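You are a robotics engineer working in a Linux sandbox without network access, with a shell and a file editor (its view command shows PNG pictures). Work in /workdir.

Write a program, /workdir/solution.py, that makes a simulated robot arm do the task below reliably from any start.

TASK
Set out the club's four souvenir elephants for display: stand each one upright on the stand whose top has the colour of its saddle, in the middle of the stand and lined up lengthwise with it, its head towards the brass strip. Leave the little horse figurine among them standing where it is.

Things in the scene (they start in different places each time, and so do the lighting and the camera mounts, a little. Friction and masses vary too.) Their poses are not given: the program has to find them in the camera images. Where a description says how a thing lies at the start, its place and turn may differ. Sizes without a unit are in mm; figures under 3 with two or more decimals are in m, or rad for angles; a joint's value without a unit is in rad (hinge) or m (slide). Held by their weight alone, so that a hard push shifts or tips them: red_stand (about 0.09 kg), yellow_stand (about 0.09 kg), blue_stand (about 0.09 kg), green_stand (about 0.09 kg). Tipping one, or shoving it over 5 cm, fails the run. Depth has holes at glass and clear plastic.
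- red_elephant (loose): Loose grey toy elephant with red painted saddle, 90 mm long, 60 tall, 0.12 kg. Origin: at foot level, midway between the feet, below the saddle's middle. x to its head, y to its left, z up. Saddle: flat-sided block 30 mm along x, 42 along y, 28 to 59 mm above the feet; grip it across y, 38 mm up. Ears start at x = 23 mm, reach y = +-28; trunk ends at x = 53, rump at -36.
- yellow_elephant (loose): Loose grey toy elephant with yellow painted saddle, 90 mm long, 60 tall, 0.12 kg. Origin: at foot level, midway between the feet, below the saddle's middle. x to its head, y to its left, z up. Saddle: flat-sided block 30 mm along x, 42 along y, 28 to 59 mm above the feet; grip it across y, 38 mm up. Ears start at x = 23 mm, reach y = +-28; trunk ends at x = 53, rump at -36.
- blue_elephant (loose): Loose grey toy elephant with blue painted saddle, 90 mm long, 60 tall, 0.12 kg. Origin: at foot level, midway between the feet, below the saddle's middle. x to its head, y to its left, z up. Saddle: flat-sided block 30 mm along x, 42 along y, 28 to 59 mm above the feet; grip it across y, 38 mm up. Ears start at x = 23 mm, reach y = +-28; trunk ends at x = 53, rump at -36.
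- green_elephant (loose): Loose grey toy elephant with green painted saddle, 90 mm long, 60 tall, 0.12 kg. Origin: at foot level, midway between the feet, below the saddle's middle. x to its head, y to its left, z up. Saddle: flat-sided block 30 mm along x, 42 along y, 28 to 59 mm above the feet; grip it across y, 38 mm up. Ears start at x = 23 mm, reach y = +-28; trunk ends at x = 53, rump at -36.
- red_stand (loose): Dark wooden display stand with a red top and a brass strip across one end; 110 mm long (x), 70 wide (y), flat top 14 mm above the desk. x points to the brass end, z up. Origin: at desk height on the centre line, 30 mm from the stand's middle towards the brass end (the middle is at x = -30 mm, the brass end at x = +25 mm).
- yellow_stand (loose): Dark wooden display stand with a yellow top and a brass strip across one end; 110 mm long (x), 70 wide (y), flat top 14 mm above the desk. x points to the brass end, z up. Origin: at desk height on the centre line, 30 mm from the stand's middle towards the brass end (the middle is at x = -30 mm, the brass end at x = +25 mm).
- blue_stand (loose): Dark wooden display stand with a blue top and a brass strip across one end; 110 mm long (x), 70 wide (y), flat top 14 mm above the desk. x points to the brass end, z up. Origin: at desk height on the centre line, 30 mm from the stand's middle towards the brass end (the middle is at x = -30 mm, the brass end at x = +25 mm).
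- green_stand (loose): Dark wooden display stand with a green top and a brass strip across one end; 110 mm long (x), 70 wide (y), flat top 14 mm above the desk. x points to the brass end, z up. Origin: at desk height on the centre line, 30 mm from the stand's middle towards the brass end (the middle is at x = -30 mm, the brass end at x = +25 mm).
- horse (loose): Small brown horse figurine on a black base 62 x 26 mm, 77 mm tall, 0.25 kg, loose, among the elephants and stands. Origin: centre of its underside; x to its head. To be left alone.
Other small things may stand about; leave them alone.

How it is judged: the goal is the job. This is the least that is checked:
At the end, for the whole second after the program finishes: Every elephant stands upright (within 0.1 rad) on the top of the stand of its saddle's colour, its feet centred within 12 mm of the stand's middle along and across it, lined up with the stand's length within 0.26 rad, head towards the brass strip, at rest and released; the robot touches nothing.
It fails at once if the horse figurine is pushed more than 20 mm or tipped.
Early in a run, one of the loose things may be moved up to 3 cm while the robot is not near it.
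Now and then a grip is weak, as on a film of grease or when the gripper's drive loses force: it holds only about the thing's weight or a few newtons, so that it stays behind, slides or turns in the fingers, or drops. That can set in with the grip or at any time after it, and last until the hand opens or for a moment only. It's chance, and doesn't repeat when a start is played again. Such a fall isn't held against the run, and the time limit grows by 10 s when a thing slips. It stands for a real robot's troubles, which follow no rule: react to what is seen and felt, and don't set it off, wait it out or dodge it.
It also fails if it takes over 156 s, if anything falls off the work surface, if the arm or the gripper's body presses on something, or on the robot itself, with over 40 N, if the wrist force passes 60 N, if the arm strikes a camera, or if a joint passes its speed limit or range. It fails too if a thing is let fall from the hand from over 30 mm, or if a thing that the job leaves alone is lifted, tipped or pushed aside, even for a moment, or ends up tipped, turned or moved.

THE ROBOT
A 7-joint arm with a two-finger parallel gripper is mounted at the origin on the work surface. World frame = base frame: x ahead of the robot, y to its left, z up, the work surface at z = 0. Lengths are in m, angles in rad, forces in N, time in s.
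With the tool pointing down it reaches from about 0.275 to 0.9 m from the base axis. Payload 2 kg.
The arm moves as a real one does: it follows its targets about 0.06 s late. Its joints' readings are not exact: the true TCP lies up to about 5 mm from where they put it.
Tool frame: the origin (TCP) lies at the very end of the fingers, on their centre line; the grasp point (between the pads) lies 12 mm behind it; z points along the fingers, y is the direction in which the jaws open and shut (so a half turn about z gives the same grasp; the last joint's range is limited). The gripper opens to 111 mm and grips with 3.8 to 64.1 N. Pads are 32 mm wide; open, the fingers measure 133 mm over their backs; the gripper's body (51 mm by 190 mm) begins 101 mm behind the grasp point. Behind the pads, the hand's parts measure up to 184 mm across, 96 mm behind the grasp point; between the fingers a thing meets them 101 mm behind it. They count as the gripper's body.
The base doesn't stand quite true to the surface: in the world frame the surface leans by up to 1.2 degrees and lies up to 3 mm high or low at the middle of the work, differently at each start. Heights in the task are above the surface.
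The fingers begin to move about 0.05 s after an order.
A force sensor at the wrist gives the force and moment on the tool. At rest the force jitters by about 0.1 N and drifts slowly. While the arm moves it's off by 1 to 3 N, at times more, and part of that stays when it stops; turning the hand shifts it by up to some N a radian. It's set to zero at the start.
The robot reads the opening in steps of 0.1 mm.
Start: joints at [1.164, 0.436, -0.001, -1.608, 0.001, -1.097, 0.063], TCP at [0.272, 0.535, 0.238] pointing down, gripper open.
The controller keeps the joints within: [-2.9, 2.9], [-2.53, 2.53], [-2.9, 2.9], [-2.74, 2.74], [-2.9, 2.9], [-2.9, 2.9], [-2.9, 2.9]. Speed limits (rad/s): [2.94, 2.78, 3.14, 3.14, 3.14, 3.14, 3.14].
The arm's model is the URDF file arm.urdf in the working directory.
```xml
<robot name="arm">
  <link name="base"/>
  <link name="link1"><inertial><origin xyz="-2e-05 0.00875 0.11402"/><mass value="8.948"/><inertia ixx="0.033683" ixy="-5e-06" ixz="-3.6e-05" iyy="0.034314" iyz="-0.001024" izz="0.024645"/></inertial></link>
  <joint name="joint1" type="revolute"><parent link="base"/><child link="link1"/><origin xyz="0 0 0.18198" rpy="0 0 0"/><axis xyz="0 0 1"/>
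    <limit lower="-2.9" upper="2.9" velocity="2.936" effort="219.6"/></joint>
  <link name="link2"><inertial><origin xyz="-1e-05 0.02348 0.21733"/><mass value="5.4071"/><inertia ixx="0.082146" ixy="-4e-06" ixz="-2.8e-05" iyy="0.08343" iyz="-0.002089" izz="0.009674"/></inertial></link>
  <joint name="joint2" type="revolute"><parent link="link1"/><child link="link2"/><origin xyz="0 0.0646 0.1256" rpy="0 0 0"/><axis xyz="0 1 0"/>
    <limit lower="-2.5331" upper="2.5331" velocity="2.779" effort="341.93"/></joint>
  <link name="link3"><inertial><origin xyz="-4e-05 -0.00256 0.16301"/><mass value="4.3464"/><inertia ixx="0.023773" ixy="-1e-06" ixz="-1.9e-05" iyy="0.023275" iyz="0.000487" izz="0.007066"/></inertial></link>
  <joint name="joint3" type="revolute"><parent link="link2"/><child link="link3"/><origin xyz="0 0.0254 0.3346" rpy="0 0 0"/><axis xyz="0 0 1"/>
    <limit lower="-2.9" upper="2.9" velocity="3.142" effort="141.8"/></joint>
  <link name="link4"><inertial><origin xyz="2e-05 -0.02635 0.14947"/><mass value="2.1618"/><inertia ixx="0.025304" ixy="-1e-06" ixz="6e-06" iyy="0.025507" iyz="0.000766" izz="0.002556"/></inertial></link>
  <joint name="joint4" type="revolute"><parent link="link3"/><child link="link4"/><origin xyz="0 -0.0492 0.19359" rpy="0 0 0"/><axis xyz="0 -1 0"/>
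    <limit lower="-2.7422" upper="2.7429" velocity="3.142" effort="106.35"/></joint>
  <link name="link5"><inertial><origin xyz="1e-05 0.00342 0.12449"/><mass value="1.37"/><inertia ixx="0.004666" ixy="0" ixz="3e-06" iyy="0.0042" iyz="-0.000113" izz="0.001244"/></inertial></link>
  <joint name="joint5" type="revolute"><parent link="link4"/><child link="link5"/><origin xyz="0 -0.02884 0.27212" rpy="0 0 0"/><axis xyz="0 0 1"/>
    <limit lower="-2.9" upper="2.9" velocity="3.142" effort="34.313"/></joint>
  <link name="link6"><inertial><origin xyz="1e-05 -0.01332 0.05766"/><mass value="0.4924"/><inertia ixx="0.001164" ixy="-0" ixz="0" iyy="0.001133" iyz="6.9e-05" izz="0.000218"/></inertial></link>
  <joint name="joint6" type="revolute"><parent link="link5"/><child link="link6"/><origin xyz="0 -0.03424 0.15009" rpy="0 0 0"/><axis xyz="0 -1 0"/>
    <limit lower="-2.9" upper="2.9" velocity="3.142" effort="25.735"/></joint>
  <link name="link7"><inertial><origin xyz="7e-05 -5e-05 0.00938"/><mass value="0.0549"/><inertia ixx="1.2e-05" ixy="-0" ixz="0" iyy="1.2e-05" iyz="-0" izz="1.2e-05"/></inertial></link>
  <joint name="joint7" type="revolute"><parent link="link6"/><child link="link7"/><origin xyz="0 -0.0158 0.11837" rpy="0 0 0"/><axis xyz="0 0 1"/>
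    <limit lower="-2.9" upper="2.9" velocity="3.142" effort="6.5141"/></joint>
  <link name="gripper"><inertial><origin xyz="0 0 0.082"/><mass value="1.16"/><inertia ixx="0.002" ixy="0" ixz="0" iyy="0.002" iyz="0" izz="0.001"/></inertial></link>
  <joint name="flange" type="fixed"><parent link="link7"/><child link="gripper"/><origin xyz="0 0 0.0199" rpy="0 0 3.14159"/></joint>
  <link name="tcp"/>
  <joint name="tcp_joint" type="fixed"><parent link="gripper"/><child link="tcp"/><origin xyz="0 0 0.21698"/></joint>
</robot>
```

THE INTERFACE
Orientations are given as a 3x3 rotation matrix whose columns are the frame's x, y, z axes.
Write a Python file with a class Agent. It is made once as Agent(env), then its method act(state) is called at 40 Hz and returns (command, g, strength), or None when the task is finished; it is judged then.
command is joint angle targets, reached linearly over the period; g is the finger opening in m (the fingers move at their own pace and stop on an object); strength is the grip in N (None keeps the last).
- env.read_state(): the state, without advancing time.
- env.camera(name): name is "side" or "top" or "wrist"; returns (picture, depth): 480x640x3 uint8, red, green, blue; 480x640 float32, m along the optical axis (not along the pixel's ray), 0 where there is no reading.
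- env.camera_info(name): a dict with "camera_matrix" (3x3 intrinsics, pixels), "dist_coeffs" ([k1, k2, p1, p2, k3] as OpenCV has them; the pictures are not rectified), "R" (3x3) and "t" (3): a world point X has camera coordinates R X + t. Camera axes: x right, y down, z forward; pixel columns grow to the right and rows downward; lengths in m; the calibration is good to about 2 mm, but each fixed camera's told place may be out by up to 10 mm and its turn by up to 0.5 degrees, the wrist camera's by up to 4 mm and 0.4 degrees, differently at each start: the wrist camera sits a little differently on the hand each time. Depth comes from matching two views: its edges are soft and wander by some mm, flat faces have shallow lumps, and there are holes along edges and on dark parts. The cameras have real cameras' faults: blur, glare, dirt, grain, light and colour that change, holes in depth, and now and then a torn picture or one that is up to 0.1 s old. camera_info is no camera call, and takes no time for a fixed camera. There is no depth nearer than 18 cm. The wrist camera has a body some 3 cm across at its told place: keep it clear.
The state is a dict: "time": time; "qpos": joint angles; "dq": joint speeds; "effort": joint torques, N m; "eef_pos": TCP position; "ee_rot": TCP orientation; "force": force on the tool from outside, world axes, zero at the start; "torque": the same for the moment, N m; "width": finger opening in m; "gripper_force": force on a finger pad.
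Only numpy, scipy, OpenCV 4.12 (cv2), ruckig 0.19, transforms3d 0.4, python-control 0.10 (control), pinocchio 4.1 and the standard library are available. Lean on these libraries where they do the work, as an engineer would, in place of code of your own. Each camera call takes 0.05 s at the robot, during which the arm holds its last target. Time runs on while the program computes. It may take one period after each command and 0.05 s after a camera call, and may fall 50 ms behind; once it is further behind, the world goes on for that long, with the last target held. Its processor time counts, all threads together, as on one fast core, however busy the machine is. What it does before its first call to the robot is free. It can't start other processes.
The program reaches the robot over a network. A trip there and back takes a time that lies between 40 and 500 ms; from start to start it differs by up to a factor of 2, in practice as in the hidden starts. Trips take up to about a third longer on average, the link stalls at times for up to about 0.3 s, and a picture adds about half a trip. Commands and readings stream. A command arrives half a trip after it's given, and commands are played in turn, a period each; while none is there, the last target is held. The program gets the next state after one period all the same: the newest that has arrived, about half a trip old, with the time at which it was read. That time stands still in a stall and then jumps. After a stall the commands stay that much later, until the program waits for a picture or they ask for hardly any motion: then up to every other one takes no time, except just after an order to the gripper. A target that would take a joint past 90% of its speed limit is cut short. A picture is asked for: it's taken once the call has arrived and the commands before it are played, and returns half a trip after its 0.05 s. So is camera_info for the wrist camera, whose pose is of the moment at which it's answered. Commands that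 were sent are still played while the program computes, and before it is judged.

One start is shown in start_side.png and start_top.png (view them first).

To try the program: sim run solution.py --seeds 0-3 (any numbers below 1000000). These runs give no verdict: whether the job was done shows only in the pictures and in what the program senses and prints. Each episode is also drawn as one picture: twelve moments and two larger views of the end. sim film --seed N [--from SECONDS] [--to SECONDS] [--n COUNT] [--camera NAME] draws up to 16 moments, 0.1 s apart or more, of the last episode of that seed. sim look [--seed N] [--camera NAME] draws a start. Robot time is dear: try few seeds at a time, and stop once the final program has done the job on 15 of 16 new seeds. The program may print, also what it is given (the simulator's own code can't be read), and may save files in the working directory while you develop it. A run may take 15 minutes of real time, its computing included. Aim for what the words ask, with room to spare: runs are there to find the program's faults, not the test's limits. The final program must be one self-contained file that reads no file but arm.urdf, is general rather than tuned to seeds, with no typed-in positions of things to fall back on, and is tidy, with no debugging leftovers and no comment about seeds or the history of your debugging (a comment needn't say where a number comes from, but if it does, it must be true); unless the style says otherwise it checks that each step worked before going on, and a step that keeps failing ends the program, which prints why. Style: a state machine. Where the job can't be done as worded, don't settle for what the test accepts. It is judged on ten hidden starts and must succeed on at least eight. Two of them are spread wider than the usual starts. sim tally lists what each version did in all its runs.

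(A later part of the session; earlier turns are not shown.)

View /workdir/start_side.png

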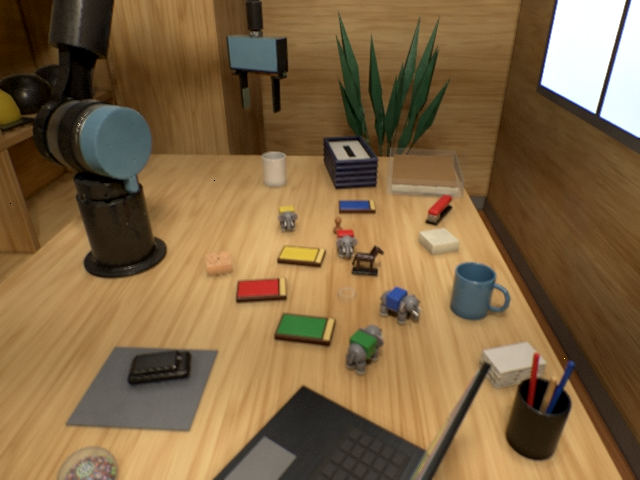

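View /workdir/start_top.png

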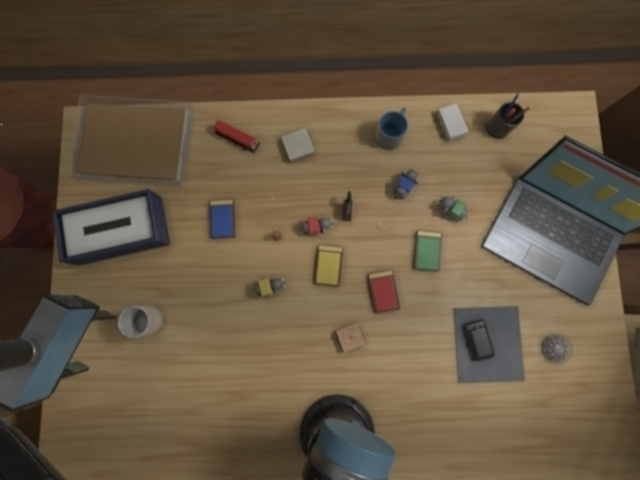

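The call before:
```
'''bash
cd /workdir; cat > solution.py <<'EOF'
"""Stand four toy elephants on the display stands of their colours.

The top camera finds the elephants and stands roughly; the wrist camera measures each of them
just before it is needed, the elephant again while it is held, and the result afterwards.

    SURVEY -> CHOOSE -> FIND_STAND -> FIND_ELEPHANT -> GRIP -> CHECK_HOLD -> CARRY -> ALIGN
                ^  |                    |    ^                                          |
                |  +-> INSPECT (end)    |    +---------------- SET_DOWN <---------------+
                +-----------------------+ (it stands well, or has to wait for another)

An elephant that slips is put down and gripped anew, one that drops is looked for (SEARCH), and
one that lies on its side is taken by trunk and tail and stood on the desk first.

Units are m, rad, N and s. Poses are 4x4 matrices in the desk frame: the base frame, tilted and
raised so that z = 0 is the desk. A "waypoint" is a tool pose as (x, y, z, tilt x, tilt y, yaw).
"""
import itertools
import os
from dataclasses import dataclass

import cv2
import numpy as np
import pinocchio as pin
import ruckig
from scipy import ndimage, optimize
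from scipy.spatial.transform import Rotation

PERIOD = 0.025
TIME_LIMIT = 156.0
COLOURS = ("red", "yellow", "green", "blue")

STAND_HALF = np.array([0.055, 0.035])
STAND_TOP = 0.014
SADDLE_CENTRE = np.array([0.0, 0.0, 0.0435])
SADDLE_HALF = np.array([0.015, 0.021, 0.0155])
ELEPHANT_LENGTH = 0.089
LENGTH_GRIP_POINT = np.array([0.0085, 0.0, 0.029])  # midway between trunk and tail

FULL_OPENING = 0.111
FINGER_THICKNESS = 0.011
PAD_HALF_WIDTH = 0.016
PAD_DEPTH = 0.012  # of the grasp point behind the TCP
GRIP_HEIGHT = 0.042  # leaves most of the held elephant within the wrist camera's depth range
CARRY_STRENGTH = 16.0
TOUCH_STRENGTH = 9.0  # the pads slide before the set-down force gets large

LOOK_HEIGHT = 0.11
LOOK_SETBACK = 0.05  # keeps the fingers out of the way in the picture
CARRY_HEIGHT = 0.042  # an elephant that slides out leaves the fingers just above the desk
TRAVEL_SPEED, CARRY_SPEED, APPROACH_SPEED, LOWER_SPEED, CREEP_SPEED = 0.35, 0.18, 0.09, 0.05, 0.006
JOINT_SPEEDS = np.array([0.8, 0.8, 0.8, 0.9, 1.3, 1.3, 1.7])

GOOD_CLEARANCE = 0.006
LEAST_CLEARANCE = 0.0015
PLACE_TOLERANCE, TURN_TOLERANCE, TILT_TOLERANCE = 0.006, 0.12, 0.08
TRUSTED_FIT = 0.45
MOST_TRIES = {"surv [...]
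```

        self.colour = None  # of the elephant being worked on
        self.stand_surroundings = None
        self.grip = None
        self.held = None  # its pose in the tool frame
        self.target = None  # where it is to be set down
        self.fresh_grip = False
        self.machine = self.run()

    def act(self, state):
        self.state = state
        if self.joints is None:
            self.joints = np.array(state["qpos"], float)
        try:
            next(self.machine)
        except StopIteration:
            return None
        return self.joints, self.opening, self.strength

    def run(self):
        step = self.survey
        try:
            while step is not None:
                if self.state["time"] > TIME_LIMIT + 10 and self.held is None:
                    raise Failure("the time is up")
                try:
                    step = yield from step()
                except Unreachable as reason:
                    self.count_try("reach", str(reason))
                    step = self.put_aside if self.held is not None else self.search
        except Failure as reason:
            print(f"Stopped: {reason}.")
        else:
            self.report("all four elephants stand on their stands")

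    def report(self, news):
        print(f"{self.state['time']:6.1f} s  {news}")

    def count_try(self, kind, trouble):
        count = self.tries[kind, self.colour] = self.tries.get((kind, self.colour), 0) + 1
        if count > MOST_TRIES[kind]:
            raise Failure(f"{self.colour or 'overview'}: {trouble}")
        return count

    # States

    def survey(self):
        """Correct the wrist camera's place by the fingers, and find everything from above."""
        self.yaw = self.joints[0] - self.joints[6]
        self.home = self.waypoint()
        self.cameras["top"] = Camera(self.env.camera_info("top"), np.eye(4))
        wrist = self.cameras["wrist"] = Camera(self.env.camera_info("wrist"), self.arm.tool(self.joints))
        errors = [wrist.mount_error(*self.env.camera("wrist"), self.state["width"]) for _ in range(3)]
        errors = [error for error in errors if error is not None]
        if errors:
            wrist.mount[:3, 3] -= np.median(errors, axis=0)
        else:
            self.report("the fingers were not made out; the wrist camera's told place is used")
        while missing := [colour for colour in COLOURS
                          if self.elephants.get(colour) is None or self.stands.get(colour) is None]:
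            self.count_try("survey", f"the elephant or the stand is not seen for {', '.join(missing)}")
            view = yield from self.look("top")
            for colour in missing:
                if self.elephants.get(colour) is None:
                    self.elephants[colour] = self.shape.find(view, colour)
                if self.stands.get(colour) is None:
                    self.stands[colour] = find_stand(view, colour)
        return self.choose

    def choose(self):
        """Take first the elephants that stand close to a stand which is yet to be filled."""
        if not self.waiting:
            return self.inspect

        def order(colour):
            room = [difference(self.elephants[colour], self.stands[other])[0] for other in self.waiting if other != colour]
            return self.put_off.count(colour), min(room + [0.13]), difference(self.stands[colour], self.tool())[0]

        self.colour = min(self.waiting, key=order)
        yield from self.look("top")
        return self.find_stand

    def find_stand(self):
        known = self.stands[self.colour]
        view = yield from self.look_at(known)
        stand = fit_stand(view, self.colour, known)
        if stand is None:
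            stand = find_stand(view, self.colour, known)
        if stand is None:
            self.count_try("stand", "the stand is not found")
            yield from self.travel(self.home)
            stand = find_stand((yield from self.look("top")), self.colour, known)
            self.stands[self.colour] = known if stand is None else stand
            return self.find_stand
        self.stands[self.colour] = stand
        if difference(stand, known)[1] > 0.5:
            self.count_try("stand", "the stand's brass end is not clear")
            return self.find_stand
        own = self.shape.find(view, self.colour, stand[:3, 3])
        self.stand_surroundings = view.obstacles(stand[:3, 3], None if own is None else to_parent(own, self.shape.surface))
        if own is not None:
            self.elephants[self.colour] = own
        on_top = to_local(stand, self.stand_surroundings[self.stand_surroundings[:, 2] > STAND_TOP + 0.008])
        if np.sum(self.shape.distance(on_top)[0] < 0.002) > 10:
            return self.wait_turn("something is in the way on the stand")
        return self.find_elephant

    def find_elephant(self):
        """Measure the elephant from close by; accept it if it stands well, else plan a grip."""
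        known = self.elephants[self.colour]
        for _ in range(3):
            view = yield from self.look_at(known)
            elephant = self.shape.find(view, self.colour, known[:3, 3])
            if elephant is None:
                return self.search
            distance, angle = difference(upright(known, 0), upright(elephant, 0))
            known = self.elephants[self.colour] = elephant
            if distance < 0.02 and angle < 0.35:
                break
        if difference(elephant, self.stands[self.colour])[0] < 0.06:
            stand = fit_stand(view, self.colour, self.stands[self.colour])
            if stand is not None:
                self.stands[self.colour] = stand
                if stands_well(elephant, stand):
                    offset = relative(stand, elephant)
                    self.report(f"{self.colour} elephant placed: {offset[0, 3] * 1000:+.1f} mm along, "
                                f"{offset[1, 3] * 1000:+.1f} mm across, turned {heading(offset):+.2f} rad")
                    self.waiting.remove(self.colour)
                    return self.choose

        obstacles = view.obstacles(elephant[:3, 3], to_parent(elephant, self.shape.surface))
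        if abs(elephant[2, 1]) < 0.62 and elephant[2, 2] > -0.45:
            grips = rate_grips(saddle_grips(elephant), np.vstack([obstacles, to_parent(elephant, self.shape.ears)]))
        else:
            self.report(f"{self.colour} elephant has fallen over")
            grips = rate_grips(length_grips(elephant), obstacles)
        for grip in grips:
            if grip.clearance > LEAST_CLEARANCE and self.can_reach([self.before(grip.tool), grip.tool]):
                if grip.clearance < GOOD_CLEARANCE / 2 and self.others_may_go_first():
                    break
                self.grip = grip
                return self.take
        return self.wait_turn("there is no room for the fingers")

    def search(self):
        """Look for a lost elephant: from higher up, then with the top camera, in turn."""
        count = self.count_try("search", "the elephant is not found")
        known = self.elephants[self.colour]
        if count % 2:
            view = yield from self.look_at(known, 0.24)
        else:
            yield from self.travel(self.home)
            view = yield from self.look("top")
        elephant = self.shape.find(view, self.colour, known[:3, 3])
        if elephant is None:
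            return self.search
        self.elephants[self.colour] = elephant
        return self.find_elephant

    def take(self):
        """Close on the elephant and lift it."""
        self.count_try("grip", "the elephant cannot be gripped and placed")
        grip, elephant = self.grip, self.elephants[self.colour]
        self.opening, self.strength = grip.opening, CARRY_STRENGTH
        yield from self.travel(self.waypoint(self.before(grip.tool)), straight_in=True)
        yield from self.settle()
        yield from self.wait_for_fingers()
        if (yield from self.move_to(grip.tool, APPROACH_SPEED, self.force_watch(10))):
            self.report(f"{self.colour}: the fingers met something on the way down")
            return self.let_go
        yield from self.settle()
        self.opening = 0.0
        yield from self.wait_for_fingers()
        if abs(self.state["width"] - grip.width) > 0.1 * grip.width or self.grip_is_weak():
            self.report(f"{self.colour}: poor grip ({self.state['width'] * 1000:.0f} mm, {self.state['gripper_force']:.0f} N)")
            return self.let_go
        grip.width = self.state["width"]
        self.held = relative(self.measured_tool(), elephant)
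        if grip.width < 0.06:
            self.held[1, 3] = 0  # the pads have centred it
        self.target, self.fresh_grip = elephant, True
        self.map.erase(to_parent(elephant, self.shape.surface))
        lowest = to_parent(elephant, self.shape.surface)[:, 2].min()
        yield from self.move_to(make_pose((0, 0, max(CARRY_HEIGHT - lowest, 0.03))) @ grip.tool, APPROACH_SPEED)
        return self.check_hold

    def check_hold(self):
        """See how the elephant sits in the fingers, and decide where it is to go."""
        expected = self.held
        yield from self.look_at_held()
        if self.hand_is_empty():
            return self.dropped
        if self.held is None:
            return self.lower_blind
        distance, angle = difference(expected, self.held)
        slipped = distance > 0.007 or angle > 0.2 or self.grip_is_weak()
        fresh, self.fresh_grip = self.fresh_grip, False
        if slipped:
            self.report(f"{self.colour} elephant slips ({distance * 1000:.0f} mm, {angle:.2f} rad, {self.state['gripper_force']:.0f} N)")
            if fresh and tilt(self.target) < TILT_TOLERANCE and angle < 0.5:
                return self.set_down
        if slipped or self.grip.width > 0.06:
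            return self.put_aside
        self.target = self.stands[self.colour]
        return self.carry

    def put_aside(self):
        """Choose a bare place to stand the held elephant on, or failing that to lay it on."""
        now = self.tool() @ self.held
        surroundings = self.map.points(self.map.heights > 0)
        roll = np.arctan2(*relative(upright(now, 0), now)[[1, 2], 2])
        attitudes = [0, -np.sign(roll) * 0.25] if abs(roll) < 2.3 else [-np.sign(roll) * np.pi / 2]
        places = self.map.free_places(now[:3, 3])[:60]
        options = []
        for (rank, attitude), place, turn in itertools.product(enumerate(attitudes), places, np.arange(-3, 5) * np.pi / 4):
            pose = make_pose(place, (0, 0, heading(now) + turn)) @ make_pose(turn=(attitude, 0, 0))
            options.append((np.linalg.norm(place[:2] - now[:2, 3]) + 0.04 * abs(turn) + 0.3 * rank, pose))
        for _, pose in sorted(options, key=lambda option: option[0]):
            pose[2, 3] -= to_parent(pose, self.shape.surface[::5])[:, 2].min()
            tool = pose @ np.linalg.inv(self.held)
            if (tool[2, 2] < -0.3 and hand_clearance(tool, FULL_OPENING, self.grip.width, surroundings) > 0.004
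                    and self.can_reach([make_pose((0, 0, 0.05)) @ tool, tool, self.before(tool)])):
                self.target = pose
                return self.carry
        return self.lower_blind
        yield

    def carry(self):
        self.count_try("carry", "the elephant keeps slipping")
        goal = self.waypoint(make_pose((0, 0, CARRY_HEIGHT - 0.01)) @ self.target @ np.linalg.inv(self.held))
        route = self.map.route(self.waypoint(), goal, hand_probes(self.grip.width), to_parent(self.held, self.shape.probes))
        width, knocked = self.state["width"], self.force_watch(12)
        if (yield from self.follow(route, CARRY_SPEED, lambda: abs(self.state["width"] - width) > 0.002 or knocked())):
            return self.check_hold
        return self.align

    def align(self):
        """Just above the target: look again at the elephant in the fingers, and at the stand."""
        expected = self.held
        view = yield from self.look_at_held()
        if self.hand_is_empty():
            return self.dropped
        if self.held is None:
            return self.lower_blind
        if self.target is self.stands[self.colour]:
            stand = fit_stand(view, self.colour, self.target)
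            if stand is not None and difference(stand, self.target)[0] > 0.005 and difference(stand, self.target)[1] < 1:
                self.report(f"{self.colour} stand has moved")
                self.target = self.stands[self.colour] = stand
                return self.carry
            if hand_clearance(self.target @ np.linalg.inv(self.held), self.grip.width + 0.008, self.grip.width,
                              self.stand_surroundings) < 0 and difference(expected, self.held)[1] > 0.2:
                return self.put_aside
        if difference(expected, self.held)[1] > 0.5:
            return self.put_aside
        return self.set_down

    def set_down(self):
        """Lower the elephant onto the target until it is felt to stand."""
        tool = self.target @ np.linalg.inv(self.held)
        above = tool.copy()
        above[2, 3] = max(self.tool()[2, 3], tool[2, 3] + 0.01)
        yield from self.move_to(above, APPROACH_SPEED)
        self.strength = TOUCH_STRENGTH if self.grip.width < 0.06 else CARRY_STRENGTH
        yield from self.lower([(tool[2, 3] + 0.003, LOWER_SPEED), (tool[2, 3] - 0.005, CREEP_SPEED)])
        self.grip.opening = self.release_opening()
        self.elephants[self.colour] = self.target
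        return self.let_go

    def lower_blind(self):
        """The elephant hangs in an unknown way: lower it over bare desk until it touches."""
        self.report(f"{self.colour} elephant hangs askew and is put down")
        now = self.waypoint()
        goal = np.r_[now[:2], 0.1, 0, 0, now[5]]
        if self.map.widened(0.05)[self.map.cells(now[:2])] > STAND_TOP + 0.004:
            places = self.map.free_places(now)
            if not len(places):
                raise Failure("there is no room to put an elephant down")
            goal[:2] = places[0, :2]
            hanging = box_corners(np.array([0, 0, 0.03]), 0.03)
            yield from self.follow(self.map.route(now, goal, hand_probes(self.grip.width), hanging), CARRY_SPEED / 2)
        self.strength = TOUCH_STRENGTH
        tool = self.tool()
        fingertips = min(to_parent(tool, box_corners(*box))[:, 2].min() for box in hand_boxes(FULL_OPENING, 0))
        yield from self.lower([(tool[2, 3] - fingertips + STAND_TOP + 0.008, LOWER_SPEED / 2)])
        self.grip.opening = max(self.grip.opening, 0.07)
        self.elephants[self.colour] = upright(self.tool(), 0)
        return self.let_go

    def dropped(self):
        self.report(f"{self.colour} elephant has slipped out of the fingers")
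        self.held = None
        self.elephants[self.colour] = upright(self.tool(), 0)
        yield from self.move_to(make_pose((0, 0, 0.04)) @ self.tool(), APPROACH_SPEED)
        return self.find_elephant

    def let_go(self):
        self.opening, self.held = self.grip.opening, None
        yield from self.wait_for_fingers()
        if self.state["width"] < self.opening - 0.004:
            self.count_try("reach", "the fingers do not open")
        yield from self.move_to(self.before(self.tool()), 1.5 * APPROACH_SPEED)
        return self.find_elephant

    def inspect(self):
        """With the arm out of the way, see from above that all four still stand well."""
        self.colour = None
        self.count_try("inspect", "the elephants do not stay on their stands")
        yield from self.travel(self.home)
        doubtful = list(COLOURS)
        for _ in range(3):
            view = yield from self.look("top")
            for colour in list(doubtful):
                elephant = self.shape.find(view, colour, self.stands[colour][:3, 3])
                stand = fit_stand(view, colour, self.stands[colour])
                if elephant is not None and stand is not None and stands_well(elephant, stand, 1.5):
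                    doubtful.remove(colour)
            if not doubtful:
                return None
        self.report(f"looking again at {', '.join(doubtful)}")
        self.waiting = doubtful
        return self.choose

    def others_may_go_first(self):
        return self.colour not in self.put_off and len(self.waiting) > 1

    def wait_turn(self, trouble):
        self.count_try("blocked", trouble)
        self.report(f"{self.colour} has to wait: {trouble}")
        self.put_off.append(self.colour)
        return self.choose

    # Sensing

    def tool(self):
        return relative(self.desk, self.arm.tool(self.joints))

    def measured_tool(self):
        return relative(self.desk, self.arm.tool(np.array(self.state["qpos"], float)))

    def hand_is_empty(self):
        return self.state["width"] < 0.002

    def grip_is_weak(self):
        return self.state["gripper_force"] < 0.6 * self.strength

    def force_watch(self, limit):
        rest = np.array(self.state["force"])
        return lambda: np.linalg.norm(self.state["force"] - rest) > limit

    def look(self, name, update_map=True):
        """A view taken with the arm at rest."""
        for _ in range(3):
            yield from self.settle()
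            before = self.state["qpos"]
            picture, depth = self.env.camera(name)
            self.state = self.env.read_state()
            if np.abs(self.state["qpos"] - before).max() < 0.0015:
                break
        camera, tool = self.cameras[name], self.arm.tool(np.array(self.state["qpos"], float))
        eye = tool @ camera.mount if name == "wrist" else camera.mount
        view = View(camera, picture, depth, eye, tool, self.state["width"], self.desk, name == "wrist")
        if name == "wrist" or not self.stands:
            self.desk = view.desk
        if update_map:
            self.map.update(view)
        return view

    def look_at(self, thing, height=LOOK_HEIGHT):
        """A wrist view of a thing, with the hand lined up with it."""
        tool = upright(thing, height) @ make_pose((-LOOK_SETBACK, 0, 0)) @ POINT_DOWN
        tool[:2, 3] *= max(1, 0.29 / np.hypot(*tool[:2, 3]))
        self.opening = FULL_OPENING
        goal = self.waypoint(tool)
        under_hand = to_parent(tool, hand_probes(FULL_OPENING))
        goal[2] += max(0, np.max(self.map.widened(0.02)[self.map.cells(under_hand)] + 0.025 - under_hand[:, 2]))
        yield from self.travel(goal)
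        return (yield from self.look("wrist"))

    def look_at_held(self):
        """Measure the held elephant's pose; it becomes None if that fails twice."""
        expected = self.held
        for _ in range(2):
            view = yield from self.look("wrist", update_map=False)
            if self.hand_is_empty():
                break
            self.held = self.shape.find_held(view, self.colour, expected, self.state["width"])
            if self.held is not None:
                break
        return view

    # Motion

    def waypoint(self, tool=None):
        """The present waypoint, or that of a tool pose, wound within the last joint's reach."""
        if tool is None:
            return pose_waypoint(self.tool(), self.yaw)
        waypoint = pose_waypoint(tool, self.yaw)
        middle = np.arctan2(tool[1, 3], tool[0, 3]) + 0.09
        if abs(waypoint[5] - middle) > (3.35 if abs(waypoint[5] - self.yaw) < 0.5 else np.pi):
            waypoint[5] = middle + wrap(waypoint[5] - middle)
        return waypoint

    @staticmethod
    def before(tool):
        """The pose from which the fingers go straight in along their length."""
        return tool @ make_pose((0, 0, -0.055))

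    def trace(self, corners):
        path = smooth_path(corners)
        return path, self.arm.trace(self.joints, [self.desk @ waypoint_pose(waypoint) for waypoint in path])

    def can_reach(self, tools):
        corners = [self.waypoint(), self.waypoint(tools[0])]
        for tool in tools[1:]:
            corners.append(pose_waypoint(tool, corners[-1][5]))
        try:
            self.trace(corners)
        except Unreachable:
            return False
        return True

    def follow(self, corners, speed, alarm=None):
        """Move through the waypoints. Brakes and returns True if the alarm goes off."""
        path, joints = self.trace(corners)
        shares = np.c_[np.linalg.norm(np.diff(path[:, :3], axis=0), axis=1) / speed, np.diff(joints, axis=0) / JOINT_SPEEDS]
        spans = np.linalg.norm(shares, 4, axis=1)
        spans = np.maximum(spans / 1.2, ndimage.gaussian_filter1d(ndimage.maximum_filter1d(spans, 9), 4))
        clock = np.r_[0, np.cumsum(spans + 1e-9)]
        planner, now, then = ruckig.Ruckig(1, PERIOD), ruckig.InputParameter(1), ruckig.OutputParameter(1)
        now.target_position, now.max_velocity = [clock[-1]], [1.0]
        ramp = np.clip(speed / 0.6, 0.12, 0.55)
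        now.max_acceleration, now.max_jerk = [1 / ramp], [1.5 / ramp ** 2]
        stopped, result = False, ruckig.Result.Working
        while result == ruckig.Result.Working:
            if not stopped and alarm is not None and alarm():
                stopped = True
                now.control_interface = ruckig.ControlInterface.Velocity
                now.max_jerk = [6 / ramp ** 2]
            result = planner.update(now, then)
            then.pass_to_input(now)
            self.joints = np.array([np.interp(then.new_position[0], clock, column) for column in joints.T])
            self.yaw = np.interp(then.new_position[0], clock, path[:, 5])
            yield
        return stopped

    def move_to(self, tool, speed, alarm=None):
        return (yield from self.follow([self.waypoint(), pose_waypoint(tool, self.yaw)], speed, alarm))

    def travel(self, goal, straight_in=False):
        """Move the empty hand over whatever lies between."""
        start = self.waypoint()
        if straight_in and np.abs(goal[3:5]).max() < 0.1 and np.linalg.norm(goal[:2] - start[:2]) < 0.1:
            route = [start, np.r_[goal[:2], max(start[2] - 0.01, goal[2]), goal[3:]], goal]
        else:
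            route = self.map.route(start, goal, hand_probes(self.opening))
        yield from self.follow(route, TRAVEL_SPEED)

    def lower(self, stages):
        """Go down through (height, speed) stages until the load is felt to rest on something."""
        yield from self.settle()
        rest = self.state["force"][2]

        def touching():
            return self.state["force"][2] - rest > 4

        for height, speed in stages:
            for _ in range(4):
                tool = self.tool()
                tool[2, 3] = min(height, tool[2, 3])
                stopped = yield from self.move_to(tool, speed, touching)
                if not stopped:
                    break
                yield from self.settle()
                if touching():
                    return
        yield from self.settle()

    def release_opening(self):
        """The widest useful opening that keeps the fingers off their surroundings."""
        if self.grip.width > 0.06:
            return FULL_OPENING
        if self.target is not self.stands[self.colour]:
            return self.grip.opening
        openings = self.grip.width + np.array([0.024, 0.016, 0.01])
        roomy = [hand_clearance(self.tool(), opening, self.grip.width, self.stand_surroundings) > GOOD_CLEARANCE
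                 for opening in openings]
        return openings[np.argmax(roomy)] if any(roomy) else openings[-1]

    def settle(self):
        """Wait until the readings show the arm at rest at its target, or for long at rest near it."""
        since = began = self.state["time"]
        while self.state["time"] - began < 3:
            error = np.abs(self.state["qpos"] - self.joints).max()
            if np.abs(self.state["dq"]).max() > 0.012:
                since = self.state["time"]
            if self.state["time"] - since >= (0.07 if error < 0.0015 else 0.45):
                return
            yield

    def wait_for_fingers(self):
        """Wait until the fingers have reached their opening, or have rested on something."""
        since = began = self.state["time"]
        width = self.state["width"]
        while abs(self.state["width"] - self.opening) > 0.0015 and self.state["time"] - began < 2.5:
            if abs(self.state["width"] - width) > 0.0003 or self.state["gripper_force"] < 0.2:
                since, width = self.state["time"], self.state["width"]
            if self.opening == 0 and self.state["time"] - since > 0.2:
                return
            yield
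EOF
cat > off1.py <<'EOF'
import pickle,glob,time,numpy as np,solution as S
np.set_printoptions(precision=4,suppress=True,linewidth=160)
t=time.time();arm=S.Arm();sh=S.ElephantShape();print('init',time.time()-t,len(sh.surface))
of=sh.fit
def fit(*a):
    r=of(*a); Q.append(round(r[1],2)); return r
sh.fit=fit
for f in sorted(glob.glob('data*/probe*')):
    rec,_=pickle.load(open(f,'rb'));err=None;print(f)
    for i,r in enumerate(rec):
        if r['name']=='side':continue
        tool=arm.tool(r['st']['qpos']);w=r['name']=='wrist'
        cam=S.Camera(r['ci'],tool if w else np.eye(4))
        if w:
            e=cam.mount_error(r['im'],r['d'],r['st']['width']); print('  mount',e)
            if err is None: err=e
            cam.mount[:3,3]-=err
        t=time.time();v=S.View(cam,r['im'],r['d'],tool@cam.mount if w else cam.mount,tool,r['st']['width'],np.eye(4),w);print(i,r['name'],'view',round(time.time()-t,3), v.desk[2])
        for c in S.COLOURS:
            Q=[];t=time.time();e=sh.find(v,c);t1=time.time();s=S.find_stand(v,c);t2=time.time()
            print('    ',c[:3],None if e is None else np.r_[e[:3,3],S.heading(e),S.tilt(e)],Q,round(t1-t,2),'|',None if s is None else np.r_[s[:2,3],S.heading(s)],round(t2-t1,2))
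EOF
OMP_NUM_THREADS=1 python off1.py
```

```text
init 0.8672103881835938 8353
data/probe_1397_1799214919.pkl
0 top view 0.072 [-0.0182  0.0055  0.9998  0.0016]
     red [ 0.4209  0.0034 -0.0008  1.3575  0.    ] [np.float64(-0.39), np.float64(0.56), np.float64(0.59), np.float64(-0.19), np.float64(0.57), np.float64(0.59)] 0.54 | [ 0.5591 -0.0364 -0.1539] 0.21
     yel [0.6028 0.1369 0.0001 1.7937 0.    ] [np.float64(0.48), np.float64(0.44), np.float64(-1.3), np.float64(-1.35), np.float64(0.47), np.float64(0.44), np.float64(-0.45)] 0.48 | [ 0.3616 -0.2406  0.2747] 0.17
     gre [ 0.6649  0.2233  0.0009 -1.0299  0.    ] [np.float64(0.51), np.float64(0.5), np.float64(0.41)] 0.27 | [ 0.5505 -0.1482 -0.1601] 0.18
     blu [ 0.5351 -0.2667 -0.0011 -1.2736  0.    ] [np.float64(-0.18), np.float64(0.57), np.float64(0.57), np.float64(0.14), np.float64(-0.24), np.float64(0.56), np.float64(0.57), np.float64(0.12)] 0.86 | [ 0.4368  0.2097 -0.1017] 0.18
  mount [-0.0019 -0.0041 -0.0022]
2 wrist view 0.036 [-0.0206  0.0057  0.9998  0.0047]
     red None [] 0.01 | None 0.01
     yel None [] 0.01 | None 0.01
     gre None [] 0.01 | None 0.01
     blu None [] 0.01 | None 0.01
3 top view 0.058 [-0.0182  0.0056  0.9998  0.0019]
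     red [ 0.4296  0.0007 -0.0001  1.3362  0.239 ] [np.float64(-0.47), np.float64(0.55), np.float64(-1.25), np.float64(-1.3), np.float64(-0.31), np.float64(0.55), np.float64(-0.41)] 0.75 | [ 0.56   -0.0366 -0.1678] 0.2
     yel [ 0.6021  0.1367 -0.001   1.7764  0.    ] [np.float64(0.51), np.float64(0.5), np.float64(0.51), np.float64(0.5)] 0.26 | [ 0.3616 -0.2419  0.1948] 0.2
     gre [ 0.6659  0.2234  0.0002 -1.0564  0.    ] [np.float64(0.55), np.float64(0.54), np.float64(0.55), np.float64(0.54)] 0.28 | [ 0.5503 -0.1481 -0.1744] 0.16
     blu [ 0.5351 -0.2682  0.0004 -1.224   0.    ] [np.float64(-0.12), np.float64(0.62), np.float64(0.61), np.float64(0.09), np.float64(-0.12), np.float64(0.61), np.float64(0.61), np.float64(0.22)] 0.81 | [ 0.4371  0.2087 -0.1159] 0.17
  mount [-0.0019 -0.0041 -0.002 ]
4 wrist view 0.036 [-0.0134  0.0041  0.9999  0.0043]
     red [ 0.4273 -0.003  -0.0001  1.3116  0.    ] [np.float64(0.82), np.float64(0.81)] 0.09 | [ 0.5674 -0.0412 -0.1235] 0.22
     yel None [] 0.0 | None 0.0
     gre None [] 0.0 | None 0.0
     blu None [] 0.0 | [ 0.4459  0.2023 -0.1101] 0.22
  mount [-0.0019 -0.0041 -0.003 ]
5 wrist view 0.049 [-0.0118  0.0018  0.9999  0.0045]
     red [ 0.42   -0.0233  0.      1.3153  0.    ] [np.float64(0.81), np.float64(0.81)] 0.12 | [ 0.5694 -0.0424 -0.117 ] 0.23
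     yel None [] 0.01 | [ 0.3707 -0.2488  0.2213] 0.12
     gre None [] 0.0 | None 0.0
     blu [ 0.5436 -0.2739 -0.0001 -1.188   0.    ] [np.float64(0.83), np.float64(0.83)] 0.09 | [ 0.447   0.201  -0.1117] 0.18
  mount [-0.0019 -0.0043 -0.0022]
6 wrist view 0.037 [-0.0104 -0.0005  0.9999  0.0046]
     red [ 0.4213 -0.0259 -0.0001  1.302   0.    ] [np.float64(0.82), np.float64(0.82)] 0.09 | [ 0.5708 -0.0458 -0.1174] 0.18
     yel None [] 0.01 | [ 0.3712 -0.2497  0.24  ] 0.19
     gre None [] 0.01 | [ 0.5609 -0.1578 -0.1925] 0.2
     blu [ 0.5445 -0.2773 -0.     -1.1915  0.    ] [np.float64(0.84), np.float64(0.83)] 0.1 | None 0.0
  mount [-0.0019 -0.0041 -0.0027]
7 wrist view 0.034 [-0.0105 -0.0005  0.9999  0.0035]
     red [ 0.4205 -0.0254  0.      1.3007  0.    ] [np.float64(0.81), np.float64(0.82)] 0.09 | [ 0.5697 -0.0447 -0.1111] 0.2
     yel None [] 0.01 | [ 0.3708 -0.2491  0.2432] 0.23
     gre None [] 0.01 | [ 0.5603 -0.1571 -0.1882] 0.23
     blu [ 0.5441 -0.2762  0.     -1.1606  0.    ] [np.float64(0.88), np.float64(0.87)] 0.14 | None 0.01
  mount [-0.0021 -0.0041 -0.0017]
8 wrist view 0.055 [-0.0109  0.002   0.9999  0.0041]
     red [ 0.42   -0.0242 -0.      1.3026  0.    ] [np.float64(0.85), np.float64(0.84)] 0.13 | [ 0.569  -0.0438 -0.1171] 0.27
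     yel [ 0.6129  0.1275 -0.0001  1.8517  0.    ] [np.float64(0.86), np.float64(0.86)] 0.14 | None 0.01
     gre [ 0.6734  0.2146 -0.0002 -0.9714  0.    ] [np.float64(0.84), np.float64(0.84)] 0.11 | [ 0.5594 -0.1564  2.9453] 0.2
     blu [ 0.5418 -0.2751  0.0002 -1.256   0.    ] [np.float64(0.76), np.float64(0.76)] 0.12 | [ 0.4476  0.2001 -0.1168] 0.23
  mount [-0.0018 -0.0042 -0.0012]
9 wrist view 0.047 [-0.0127  0.0029  0.9999  0.005 ]
     red [ 0.4193 -0.0221  0.      1.2936  0.    ] [np.float64(0.87), np.float64(0.86)] 0.12 | [ 0.5689 -0.0423 -0.1216] 0.23
     yel [0.613  0.1288 0.     1.854  0.    ] [np.float64(0.85), np.float64(0.85)] 0.11 | None 0.01
     gre None [] 0.01 | None 0.01
     blu None [] 0.01 | None 0.01
  mount [-0.0019 -0.0042 -0.0027]
10 wrist view 0.047 [-0.013   0.0041  0.9999  0.0051]
     red None [] 0.01 | [ 0.5688 -0.042  -0.1164] 0.23
     yel [0.6129 0.1287 0.0002 1.8587 0.    ] [np.float64(0.8), np.float64(0.8)] 0.11 | None 0.01
     gre None [] 0.0 | None 0.0
     blu None [] 0.0 | [ 0.4456  0.2027 -0.1165] 0.13
  mount [-0.0017 -0.0041 -0.003 ]
11 wrist view 0.04 [-0.015   0.0039  0.9999  0.005 ]
     red None [np.float64(0.38), np.float64(0.31)] 0.25 | None 0.0
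     yel [0.6111 0.1287 0.0001 1.8519 0.    ] [np.float64(0.85), np.float64(0.85)] 0.09 | None 0.01
     gre [ 0.6718  0.2151  0.     -0.9856  0.    ] [np.float64(0.87), np.float64(0.87)] 0.09 | None 0.01
     blu None [] 0.01 | [ 0.4457  0.2013 -0.1119] 0.23
  mount [-0.002  -0.0043 -0.0025]
12 wrist view 0.04 [-0.0149  0.0047  0.9999  0.0049]
     red None [np.float64(0.37), np.float64(0.34)] 0.28 | None 0.01
     yel [ 0.6113  0.1311 -0.0008  1.8896  0.    ] [np.float64(0.82), np.float64(0.81)] 0.1 | None 0.01
     gre [ 0.6716  0.2166  0.     -0.9814  0.    ] [np.float64(0.83), np.float64(0.83)] 0.11 | None 0.01
     blu None [] 0.01 | [ 0.4454  0.2023 -0.1066] 0.23
  mount None
13 wrist view 0.052 [-0.0149  0.0046  0.9999  0.0049]
     red None [np.float64(0.36), np.float64(0.36)] 0.29 | None 0.01
     yel [0.611  0.1301 0.0001 1.8598 0.    ] [np.float64(0.89), np.float64(0.89)] 0.11 | None 0.01
     gre [ 0.6716  0.2165 -0.     -0.9849  0.    ] [np.float64(0.85), np.float64(0.85)] 0.12 | None 0.01
     blu None [] 0.01 | [ 0.4453  0.2022 -0.1056] 0.27
14 top view 0.064 [-0.0183  0.0056  0.9998  0.0019]
     red [ 0.4101 -0.0164  0.0002  1.2665  0.    ] [np.float64(0.56), np.float64(0.51), np.float64(0.29), np.float64(0.02), np.float64(0.53), np.float64(0.17), np.float64(0.05)] 0.71 | [ 0.5594 -0.0351 -0.1345] 0.24
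     yel [0.6011 0.1361 0.001  1.8833 0.    ] [np.float64(0.6), np.float64(0.58), np.float64(0.61), np.float64(0.58)] 0.37 | [ 0.3602 -0.2405  0.2321] 0.24
     gre None [] 0.01 | [ 0.5517 -0.1492 -0.1795] 0.24
     blu [ 0.5348 -0.2684  0.0001 -1.2385  0.    ] [np.float64(-0.17), np.float64(0.54), np.float64(0.53), np.float64(-0.21), np.float64(0.51)] 0.59 | None 0.01
data/probe_1398_1799214918.pkl
0 top view 0.075 [ 0.0044  0.0155  0.9999 -0.0011]
     red None [np.float64(-0.42), np.float64(0.44), np.float64(-1.28), np.float64(-1.27), np.float64(-0.45), np.float64(0.44), np.float64(-0.98)] 0.93 | [ 0.5129 -0.2669 -0.1586] 0.22
     yel [ 0.833  -0.5224  0.0336 -0.2765  1.4738] [np.float64(0.45), np.float64(0.44), np.float64(0.3), np.float64(0.5), np.float64(0.32), np.float64(0.41), np.float64(0.51)] 0.94 | [ 0.3615 -0.2332  0.1594] 0.21
     gre [ 0.4425  0.1879 -0.0003 -1.3063  0.    ] [np.float64(0.5), np.float64(0.48), np.float64(-1.24), np.float64(-1.26), np.float64(0.49), np.float64(-0.96)] 0.56 | [ 0.4801 -0.0688  0.1033] 0.21
     blu [ 0.4643  0.0886 -0.0013  0.2536  0.    ] [np.float64(0.49), np.float64(0.49), np.float64(0.01), np.float64(0.48), np.float64(-0.1)] 0.71 | [ 0.6396 -0.1235  0.0389] 0.25
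  mount [-0.0029 -0.0007 -0.0017]
2 wrist view 0.063 [ 0.0046  0.0204  0.9998 -0.0062]
     red None [] 0.01 | None 0.01
     yel None [] 0.01 | None 0.01
     gre None [] 0.01 | None 0.01
     blu None [] 0.01 | None 0.01
3 top view 0.072 [ 0.0037  0.0155  0.9999 -0.0007]
     red None [np.float64(-0.53), np.float64(0.44), np.float64(-0.39), np.float64(0.41)] 0.75 | [ 0.5125 -0.267  -0.1769] 0.26
     yel [ 0.6132 -0.0159 -0.0005  1.2327  0.    ] [np.float64(0.54), np.float64(0.5), np.float64(0.38), np.float64(0.53), np.float64(0.5), np.float64(0.52)] 0.73 | [ 0.3606 -0.234   0.1369] 0.25
     gre [ 0.443   0.1865  0.0006 -1.3156  0.    ] [np.float64(0.55), np.float64(0.56), np.float64(0.56), np.float64(0.56)] 0.39 | [ 0.4801 -0.0691  0.1379] 0.22
     blu None [np.float64(0.32), np.float64(-0.02), np.float64(0.21), np.float64(-0.06)] 0.65 | [ 0.6393 -0.1246  0.0768] 0.18
  mount [-0.0028 -0.0008 -0.0022]
4 wrist view 0.051 [ 0.0049  0.0236  0.9997 -0.0057]
     red [ 0.6104  0.2196 -0.0003 -2.7284  0.    ] [np.float64(0.86), np.float64(0.85)] 0.16 | None 0.01
     yel [ 0.6071 -0.0095 -0.0003  1.2777  0.    ] [np.float64(0.87), np.float64(0.87)] 0.18 | None 0.01
     gre [ 0.4368  0.1915 -0.0001 -1.3135  0.    ] [np.float64(0.83), np.float64(0.83)] 0.12 | [ 0.4751 -0.0637  0.1872] 0.26
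     blu [ 0.4675  0.1188 -0.0002  0.2646  0.    ] [np.float64(0.69), np.float64(0.69), np.float64(0.69), np.float64(0.69)] 0.36 | None 0.01
  mount [-0.0028 -0.0009 -0.0025]
5 wrist view 0.051 [ 0.007   0.0215  0.9997 -0.0046]
     red [ 0.6132  0.2173 -0.0004 -2.7245  0.    ] [np.float64(0.82), np.float64(0.81)] 0.13 | [ 0.5088 -0.2596 -0.1637] 0.28
     yel [ 0.6098 -0.0116 -0.0003  1.2469  0.    ] [np.float64(0.88), np.float64(0.88)] 0.13 | [ 0.3595 -0.227   0.1335] 0.29
     gre [ 0.4396  0.189  -0.0003 -1.3175  0.    ] [np.float64(0.83), np.float64(0.83)] 0.13 | [ 0.4781 -0.0669  0.1831] 0.27
     blu [ 0.4706  0.1167 -0.0001  0.2503  0.    ] [np.float64(0.62), np.float64(0.62), np.float64(0.62), np.float64(0.62)] 0.4 | None 0.01
  mount [-0.003  -0.0007 -0.0017]
6 wrist view 0.05 [ 0.0106  0.0193  0.9998 -0.0045]
     red None [] 0.01 | [ 0.5106 -0.2654 -0.1592] 0.25
     yel [ 0.6127 -0.0179 -0.0003  1.2437  0.    ] [np.float64(0.81), np.float64(0.82)] 0.13 | [ 0.3613 -0.232   0.1277] 0.31
     gre None [] 0.01 | [ 0.4809 -0.0719  0.1889] 0.29
     blu [ 0.4739  0.1113 -0.0005  0.3087  0.    ] [np.float64(0.86), np.float64(0.86)] 0.1 | [ 0.6394 -0.1254  0.0863] 0.23
  mount [-0.003  -0.0009  0.0038]
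7 wrist view 0.051 [ 0.0108  0.0193  0.9998 -0.0062]
     red None [] 0.01 | [ 0.5105 -0.2636 -0.1593] 0.22
     yel [ 0.6118 -0.0161 -0.0003  1.2172  0.    ] [np.float64(0.85), np.float64(0.84)] 0.12 | [ 0.3608 -0.2309  0.1379] 0.25
     gre None [] 0.01 | [ 0.4801 -0.0703  0.1879] 0.25
     blu None [] 0.01 | None 0.01
  mount [-0.0029 -0.0007 -0.0025]
8 wrist view 0.052 [ 0.0083  0.022   0.9997 -0.0055]
     red [ 0.6149  0.2139 -0.0002 -2.7139  0.    ] [np.float64(0.88), np.float64(0.88)] 0.11 | [ 0.5074 -0.2629 -0.1705] 0.25
     yel [ 0.6099 -0.0155 -0.0003  1.2458  0.    ] [np.float64(0.86), np.float64(0.87)] 0.13 | [ 0.3588 -0.229   0.1271] 0.25
     gre [ 0.4409  0.1865 -0.0002 -1.3121  0.    ] [np.float64(0.84), np.float64(0.84)] 0.11 | [ 0.4779 -0.0695  0.1828] 0.24
     blu [ 0.4718  0.114  -0.0001  0.2502  0.    ] [np.float64(0.61), np.float64(0.6), np.float64(0.61), np.float64(0.6)] 0.4 | None 0.01
  mount [-0.0028 -0.0008 -0.0027]
9 wrist view 0.043 [ 0.012   0.0197  0.9997 -0.0078]
     red None [] 0.01 | None 0.01
     yel [ 0.6105 -0.0122 -0.0002  1.2493  0.    ] [np.float64(0.87), np.float64(0.87)] 0.11 | None 0.01
     gre None [] 0.01 | None 0.2
     blu None [np.float64(0.41), np.float64(0.4), np.float64(0.41), np.float64(0.4)] 0.47 | None 0.01
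  mount [-0.0029 -0.0008  0.002 ]
10 wrist view 0.058 [ 0.0112  0.0161  0.9998 -0.0073]
     red [ 0.615   0.2164 -0.0004 -2.7101  0.    ] [np.float64(0.84), np.float64(0.84)] 0.15 | None 0.01
     yel [ 0.6109 -0.0131 -0.0003  1.2478  0.    ] [np.float64(0.86), np.float64(0.85)] 0.13 | None 0.01
     gre [ 0.4407  0.1881 -0.0002 -1.2947  0.    ] [np.float64(0.85), np.float64(0.84)] 0.17 | None 0.33
     blu [ 0.4721  0.1159 -0.0002  0.2414  0.    ] [np.float64(0.59), np.float64(0.59), np.float64(0.59), np.float64(0.59)] 0.52 | [ 0.638  -0.1203  0.0839] 0.26
  mount [-0.0027 -0.0009  0.0008]
11 wrist view 0.061 [ 0.0101  0.0211  0.9997 -0.0082]
     red [ 0.6126  0.2187 -0.0003 -2.7375  0.    ] [np.float64(0.83), np.float64(0.83)] 0.16 | None 0.01
     yel None [] 0.01 | None 0.01
     gre [ 0.4377  0.1912 -0.0004 -1.3514  0.    ] [np.float64(0.82), np.float64(0.82)] 0.16 | None 0.01
     blu None [] 0.01 | None 0.01
  mount [-0.0029 -0.0009  0.003 ]
12 wrist view 0.072 [ 0.01    0.0211  0.9997 -0.0082]
     red [ 0.6124  0.219  -0.0003 -2.7339  0.    ] [np.float64(0.84), np.float64(0.84)] 0.14 | None 0.01
     yel None [] 0.01 | None 0.01
     gre [ 0.438   0.1911 -0.0002 -1.3119  0.    ] [np.float64(0.83), np.float64(0.83)] 0.12 | None 0.01
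     blu [ 0.4652  0.1378 -0.0002  2.258   0.    ] [np.float64(0.46), np.float64(0.44), np.float64(0.37)] 0.42 | None 0.01
  mount None
13 wrist view 0.059 [ 0.01    0.0212  0.9997 -0.0082]
     red [ 0.6125  0.2191 -0.0004 -2.7293  0.    ] [np.float64(0.84), np.float64(0.84)] 0.13 | None 0.01
     yel None [] 0.01 | None 0.01
     gre [ 0.4382  0.1913 -0.0003 -1.3127  0.    ] [np.float64(0.82), np.float64(0.82)] 0.16 | None 0.01
     blu None [np.float64(0.08), np.float64(0.21)] 0.41 | None 0.01
14 top view 0.076 [ 0.0033  0.0154  0.9999 -0.0005]
     red None [np.float64(0.1), np.float64(0.36)] 0.25 | [ 0.5127 -0.268  -0.1295] 0.22
     yel [ 0.6122 -0.0155 -0.0016  1.2453  0.    ] [np.float64(0.52), np.float64(0.51), np.float64(0.51), np.float64(0.51)] 0.38 | [ 0.3557 -0.2346 -3.0089] 0.15
     gre None [] 0.01 | [ 0.4792 -0.0703  0.1437] 0.22
     blu None [np.float64(-0.04), np.float64(0.41), np.float64(0.41), np.float64(-1.19), np.float64(-1.18), np.float64(-0.07), np.float64(0.42), np.float64(0.41), np.float64(-0.35)] 0.81 | [ 0.6403 -0.1245  0.0712] 0.18
data2/probe_1799215323.pkl
  mount [-0.0017 -0.004  -0.003 ]
0 wrist view 0.041 [-0.0127  0.0019  0.9999  0.0049]
     red [ 0.4281 -0.0051  0.      1.2924  0.    ] [np.float64(0.86), np.float64(0.85)] 0.09 | [ 0.5685 -0.0432 -0.1211] 0.23
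     yel None [] 0.01 | None 0.01
     gre None [] 0.01 | [ 0.561  -0.1565  2.9404] 0.18
     blu None [] 0.01 | None 0.01
  mount [-0.0019 -0.0042 -0.002 ]
1 wrist view 0.038 [-0.0128  0.0018  0.9999  0.0046]
     red None [] 0.01 | [ 0.5682 -0.0437  3.0225] 0.26
     yel None [] 0.01 | None 0.01
     gre None [] 0.01 | None 0.01
     blu None [] 0.01 | None 0.01
  mount None
2 wrist view 0.042 [-0.0128  0.0018  0.9999  0.0046]
     red None [] 0.01 | [ 0.5682 -0.0437  3.0258] 0.25
     yel None [] 0.01 | None 0.01
     gre None [] 0.01 | None 0.01
     blu None [] 0.01 | None 0.01
  mount None
3 wrist view 0.041 [-0.0131  0.002   0.9999  0.0049]
     red None [] 0.01 | [ 0.5682 -0.0432 -0.116 ] 0.23
     yel None [] 0.01 | None 0.01
     gre None [] 0.01 | [ 0.5596 -0.1561 -0.1969] 0.21
     blu None [] 0.01 | None 0.01
  mount None
6 wrist view 0.031 [-0.0191  0.0076  0.9998  0.0031]
     red None [] 0.0 | None 0.0
     yel None [] 0.0 | [ 0.3651 -0.2477  0.2426] 0.18
     gre None [] 0.0 | [ 0.533  -0.1718 -1.7252] 0.17
     blu None [] 0.01 | [ 0.442   0.2001 -0.1224] 0.22
  mount [-0.0019 -0.0042 -0.0025]
7 wrist view 0.042 [-0.0159  0.0063  0.9999  0.0043]
     red [0.348  0.236  0.     0.1924 0.    ] [np.float64(0.81), np.float64(0.78)] 0.09 | None 0.01
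     yel None [] 0.01 | None 0.01
     gre None [] 0.01 | None 0.01
     blu None [] 0.01 | [0.4435 0.2024 3.0411] 0.23
  mount [-0.0019 -0.0042 -0.0025]
8 wrist view 0.041 [-0.0159  0.0038  0.9999  0.0051]
     red [ 0.3484  0.2355 -0.      0.1996  0.    ] [np.float64(0.84), np.float64(0.84)] 0.1 | None 0.01
     yel None [] 0.01 | None 0.01
     gre None [] 0.01 | None 0.01
     blu None [] 0.01 | [ 0.4443  0.2021 -0.0983] 0.22
  mount [-0.0019 -0.0042 -0.0027]
9 wrist view 0.036 [-0.0143  0.0036  0.9999  0.0043]
     red [0.3482 0.2351 0.0001 0.2045 0.    ] [np.float64(0.85), np.float64(0.86)] 0.09 | None 0.01
     yel None [] 0.0 | None 0.0
     gre None [] 0.0 | None 0.0
     blu None [] 0.0 | [0.4435 0.2026 3.0726] 0.23
  mount [-0.002  -0.0041 -0.0027]
10 wrist view 0.038 [-0.0142  0.0046  0.9999  0.0039]
     red [ 0.3476  0.2352 -0.0001  0.1759  0.    ] [np.float64(0.86), np.float64(0.85)] 0.1 | None 0.01
     yel None [] 0.01 | None 0.01
     gre None [] 0.01 | None 0.01
     blu None [] 0.01 | [ 0.4432  0.2012 -0.0927] 0.21
  mount [-0.0021 -0.0042 -0.0022]
11 wrist view 0.044 [-0.0115  0.0128  0.9999  0.0043]
     red None [np.float64(-0.41), np.float64(-0.39), np.float64(-0.03)] 0.34 | [ 0.5712 -0.0481 -0.1539] 0.25
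     yel [ 0.6207  0.1212 -0.      1.8058  0.    ] [np.float64(0.83), np.float64(0.82)] 0.13 | None 0.01
     gre [ 0.6847  0.2057  0.     -1.0242  0.    ] [np.float64(0.82), np.float64(0.82)] 0.11 | [ 0.5582 -0.1604 -0.2315] 0.22
     blu None [] 0.01 | None 0.01
  mount [-0.0018 -0.0041 -0.0025]
12 wrist view 0.04 [-0.0185  0.0031  0.9998  0.0063]
     red None [] 0.0 | None 0.0
     yel None [np.float64(0.23), np.float64(0.41), np.float64(0.12), np.float64(0.39)] 0.58 | [ 0.3692 -0.2492  0.2577] 0.2
     gre None [] 0.0 | None 0.01
     blu [ 0.5429 -0.2747  0.0002 -1.181   0.    ] [np.float64(0.83), np.float64(0.83)] 0.1 | None 0.01
  mount [-0.0018 -0.0042 -0.0022]
13 wrist view 0.033 [-0.014   0.0185  0.9997  0.0074]
     red None [] 0.01 | [ 0.5737 -0.0456 -0.1363] 0.2
     yel [ 0.6097  0.1143 -0.0003  1.8455  0.3341] [np.float64(0.7)] 0.08 | [ 0.372  -0.2478  0.22  ] 0.22
     gre None [] 0.01 | [ 0.5622 -0.1583 -0.2127] 0.22
     blu [ 0.5446 -0.2778  0.     -1.2181  0.    ] [np.float64(0.8), np.float64(0.8)] 0.11 | None 0.01
  mount [-0.0019 -0.0042 -0.0005]
14 wrist view 0.043 [-0.0255  0.0027  0.9997  0.0074]
     red None [] 0.01 | [ 0.5664 -0.044  -0.1197] 0.2
     yel None [] 0.01 | [ 0.3674 -0.249   0.2308] 0.13
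     gre None [] 0.01 | [ 0.558  -0.1565 -0.1873] 0.21
     blu [ 0.542  -0.2763  0.0001 -1.1956  0.    ] [np.float64(0.82), np.float64(0.83)] 0.1 | None 0.01
15 top view 0.049 [-0.0182  0.0047  0.9998  0.002 ]
     red [ 0.3399  0.2505 -0.0005  0.2954  0.2693] [np.float64(-0.52), np.float64(0.46), np.float64(-0.3), np.float64(0.47)] 0.51 | None 0.01
     yel [0.6015 0.1368 0.0004 1.7984 0.    ] [np.float64(0.51), np.float64(0.52), np.float64(0.51), np.float64(0.52)] 0.3 | None 0.01
     gre [ 0.6652  0.2224  0.0006 -0.9976  0.    ] [np.float64(0.58), np.float64(0.56), np.float64(0.44)] 0.26 | None 0.01
     blu None [np.float64(-0.08), np.float64(-0.12)] 0.32 | [ 0.4358  0.2097 -0.0891] 0.19
```

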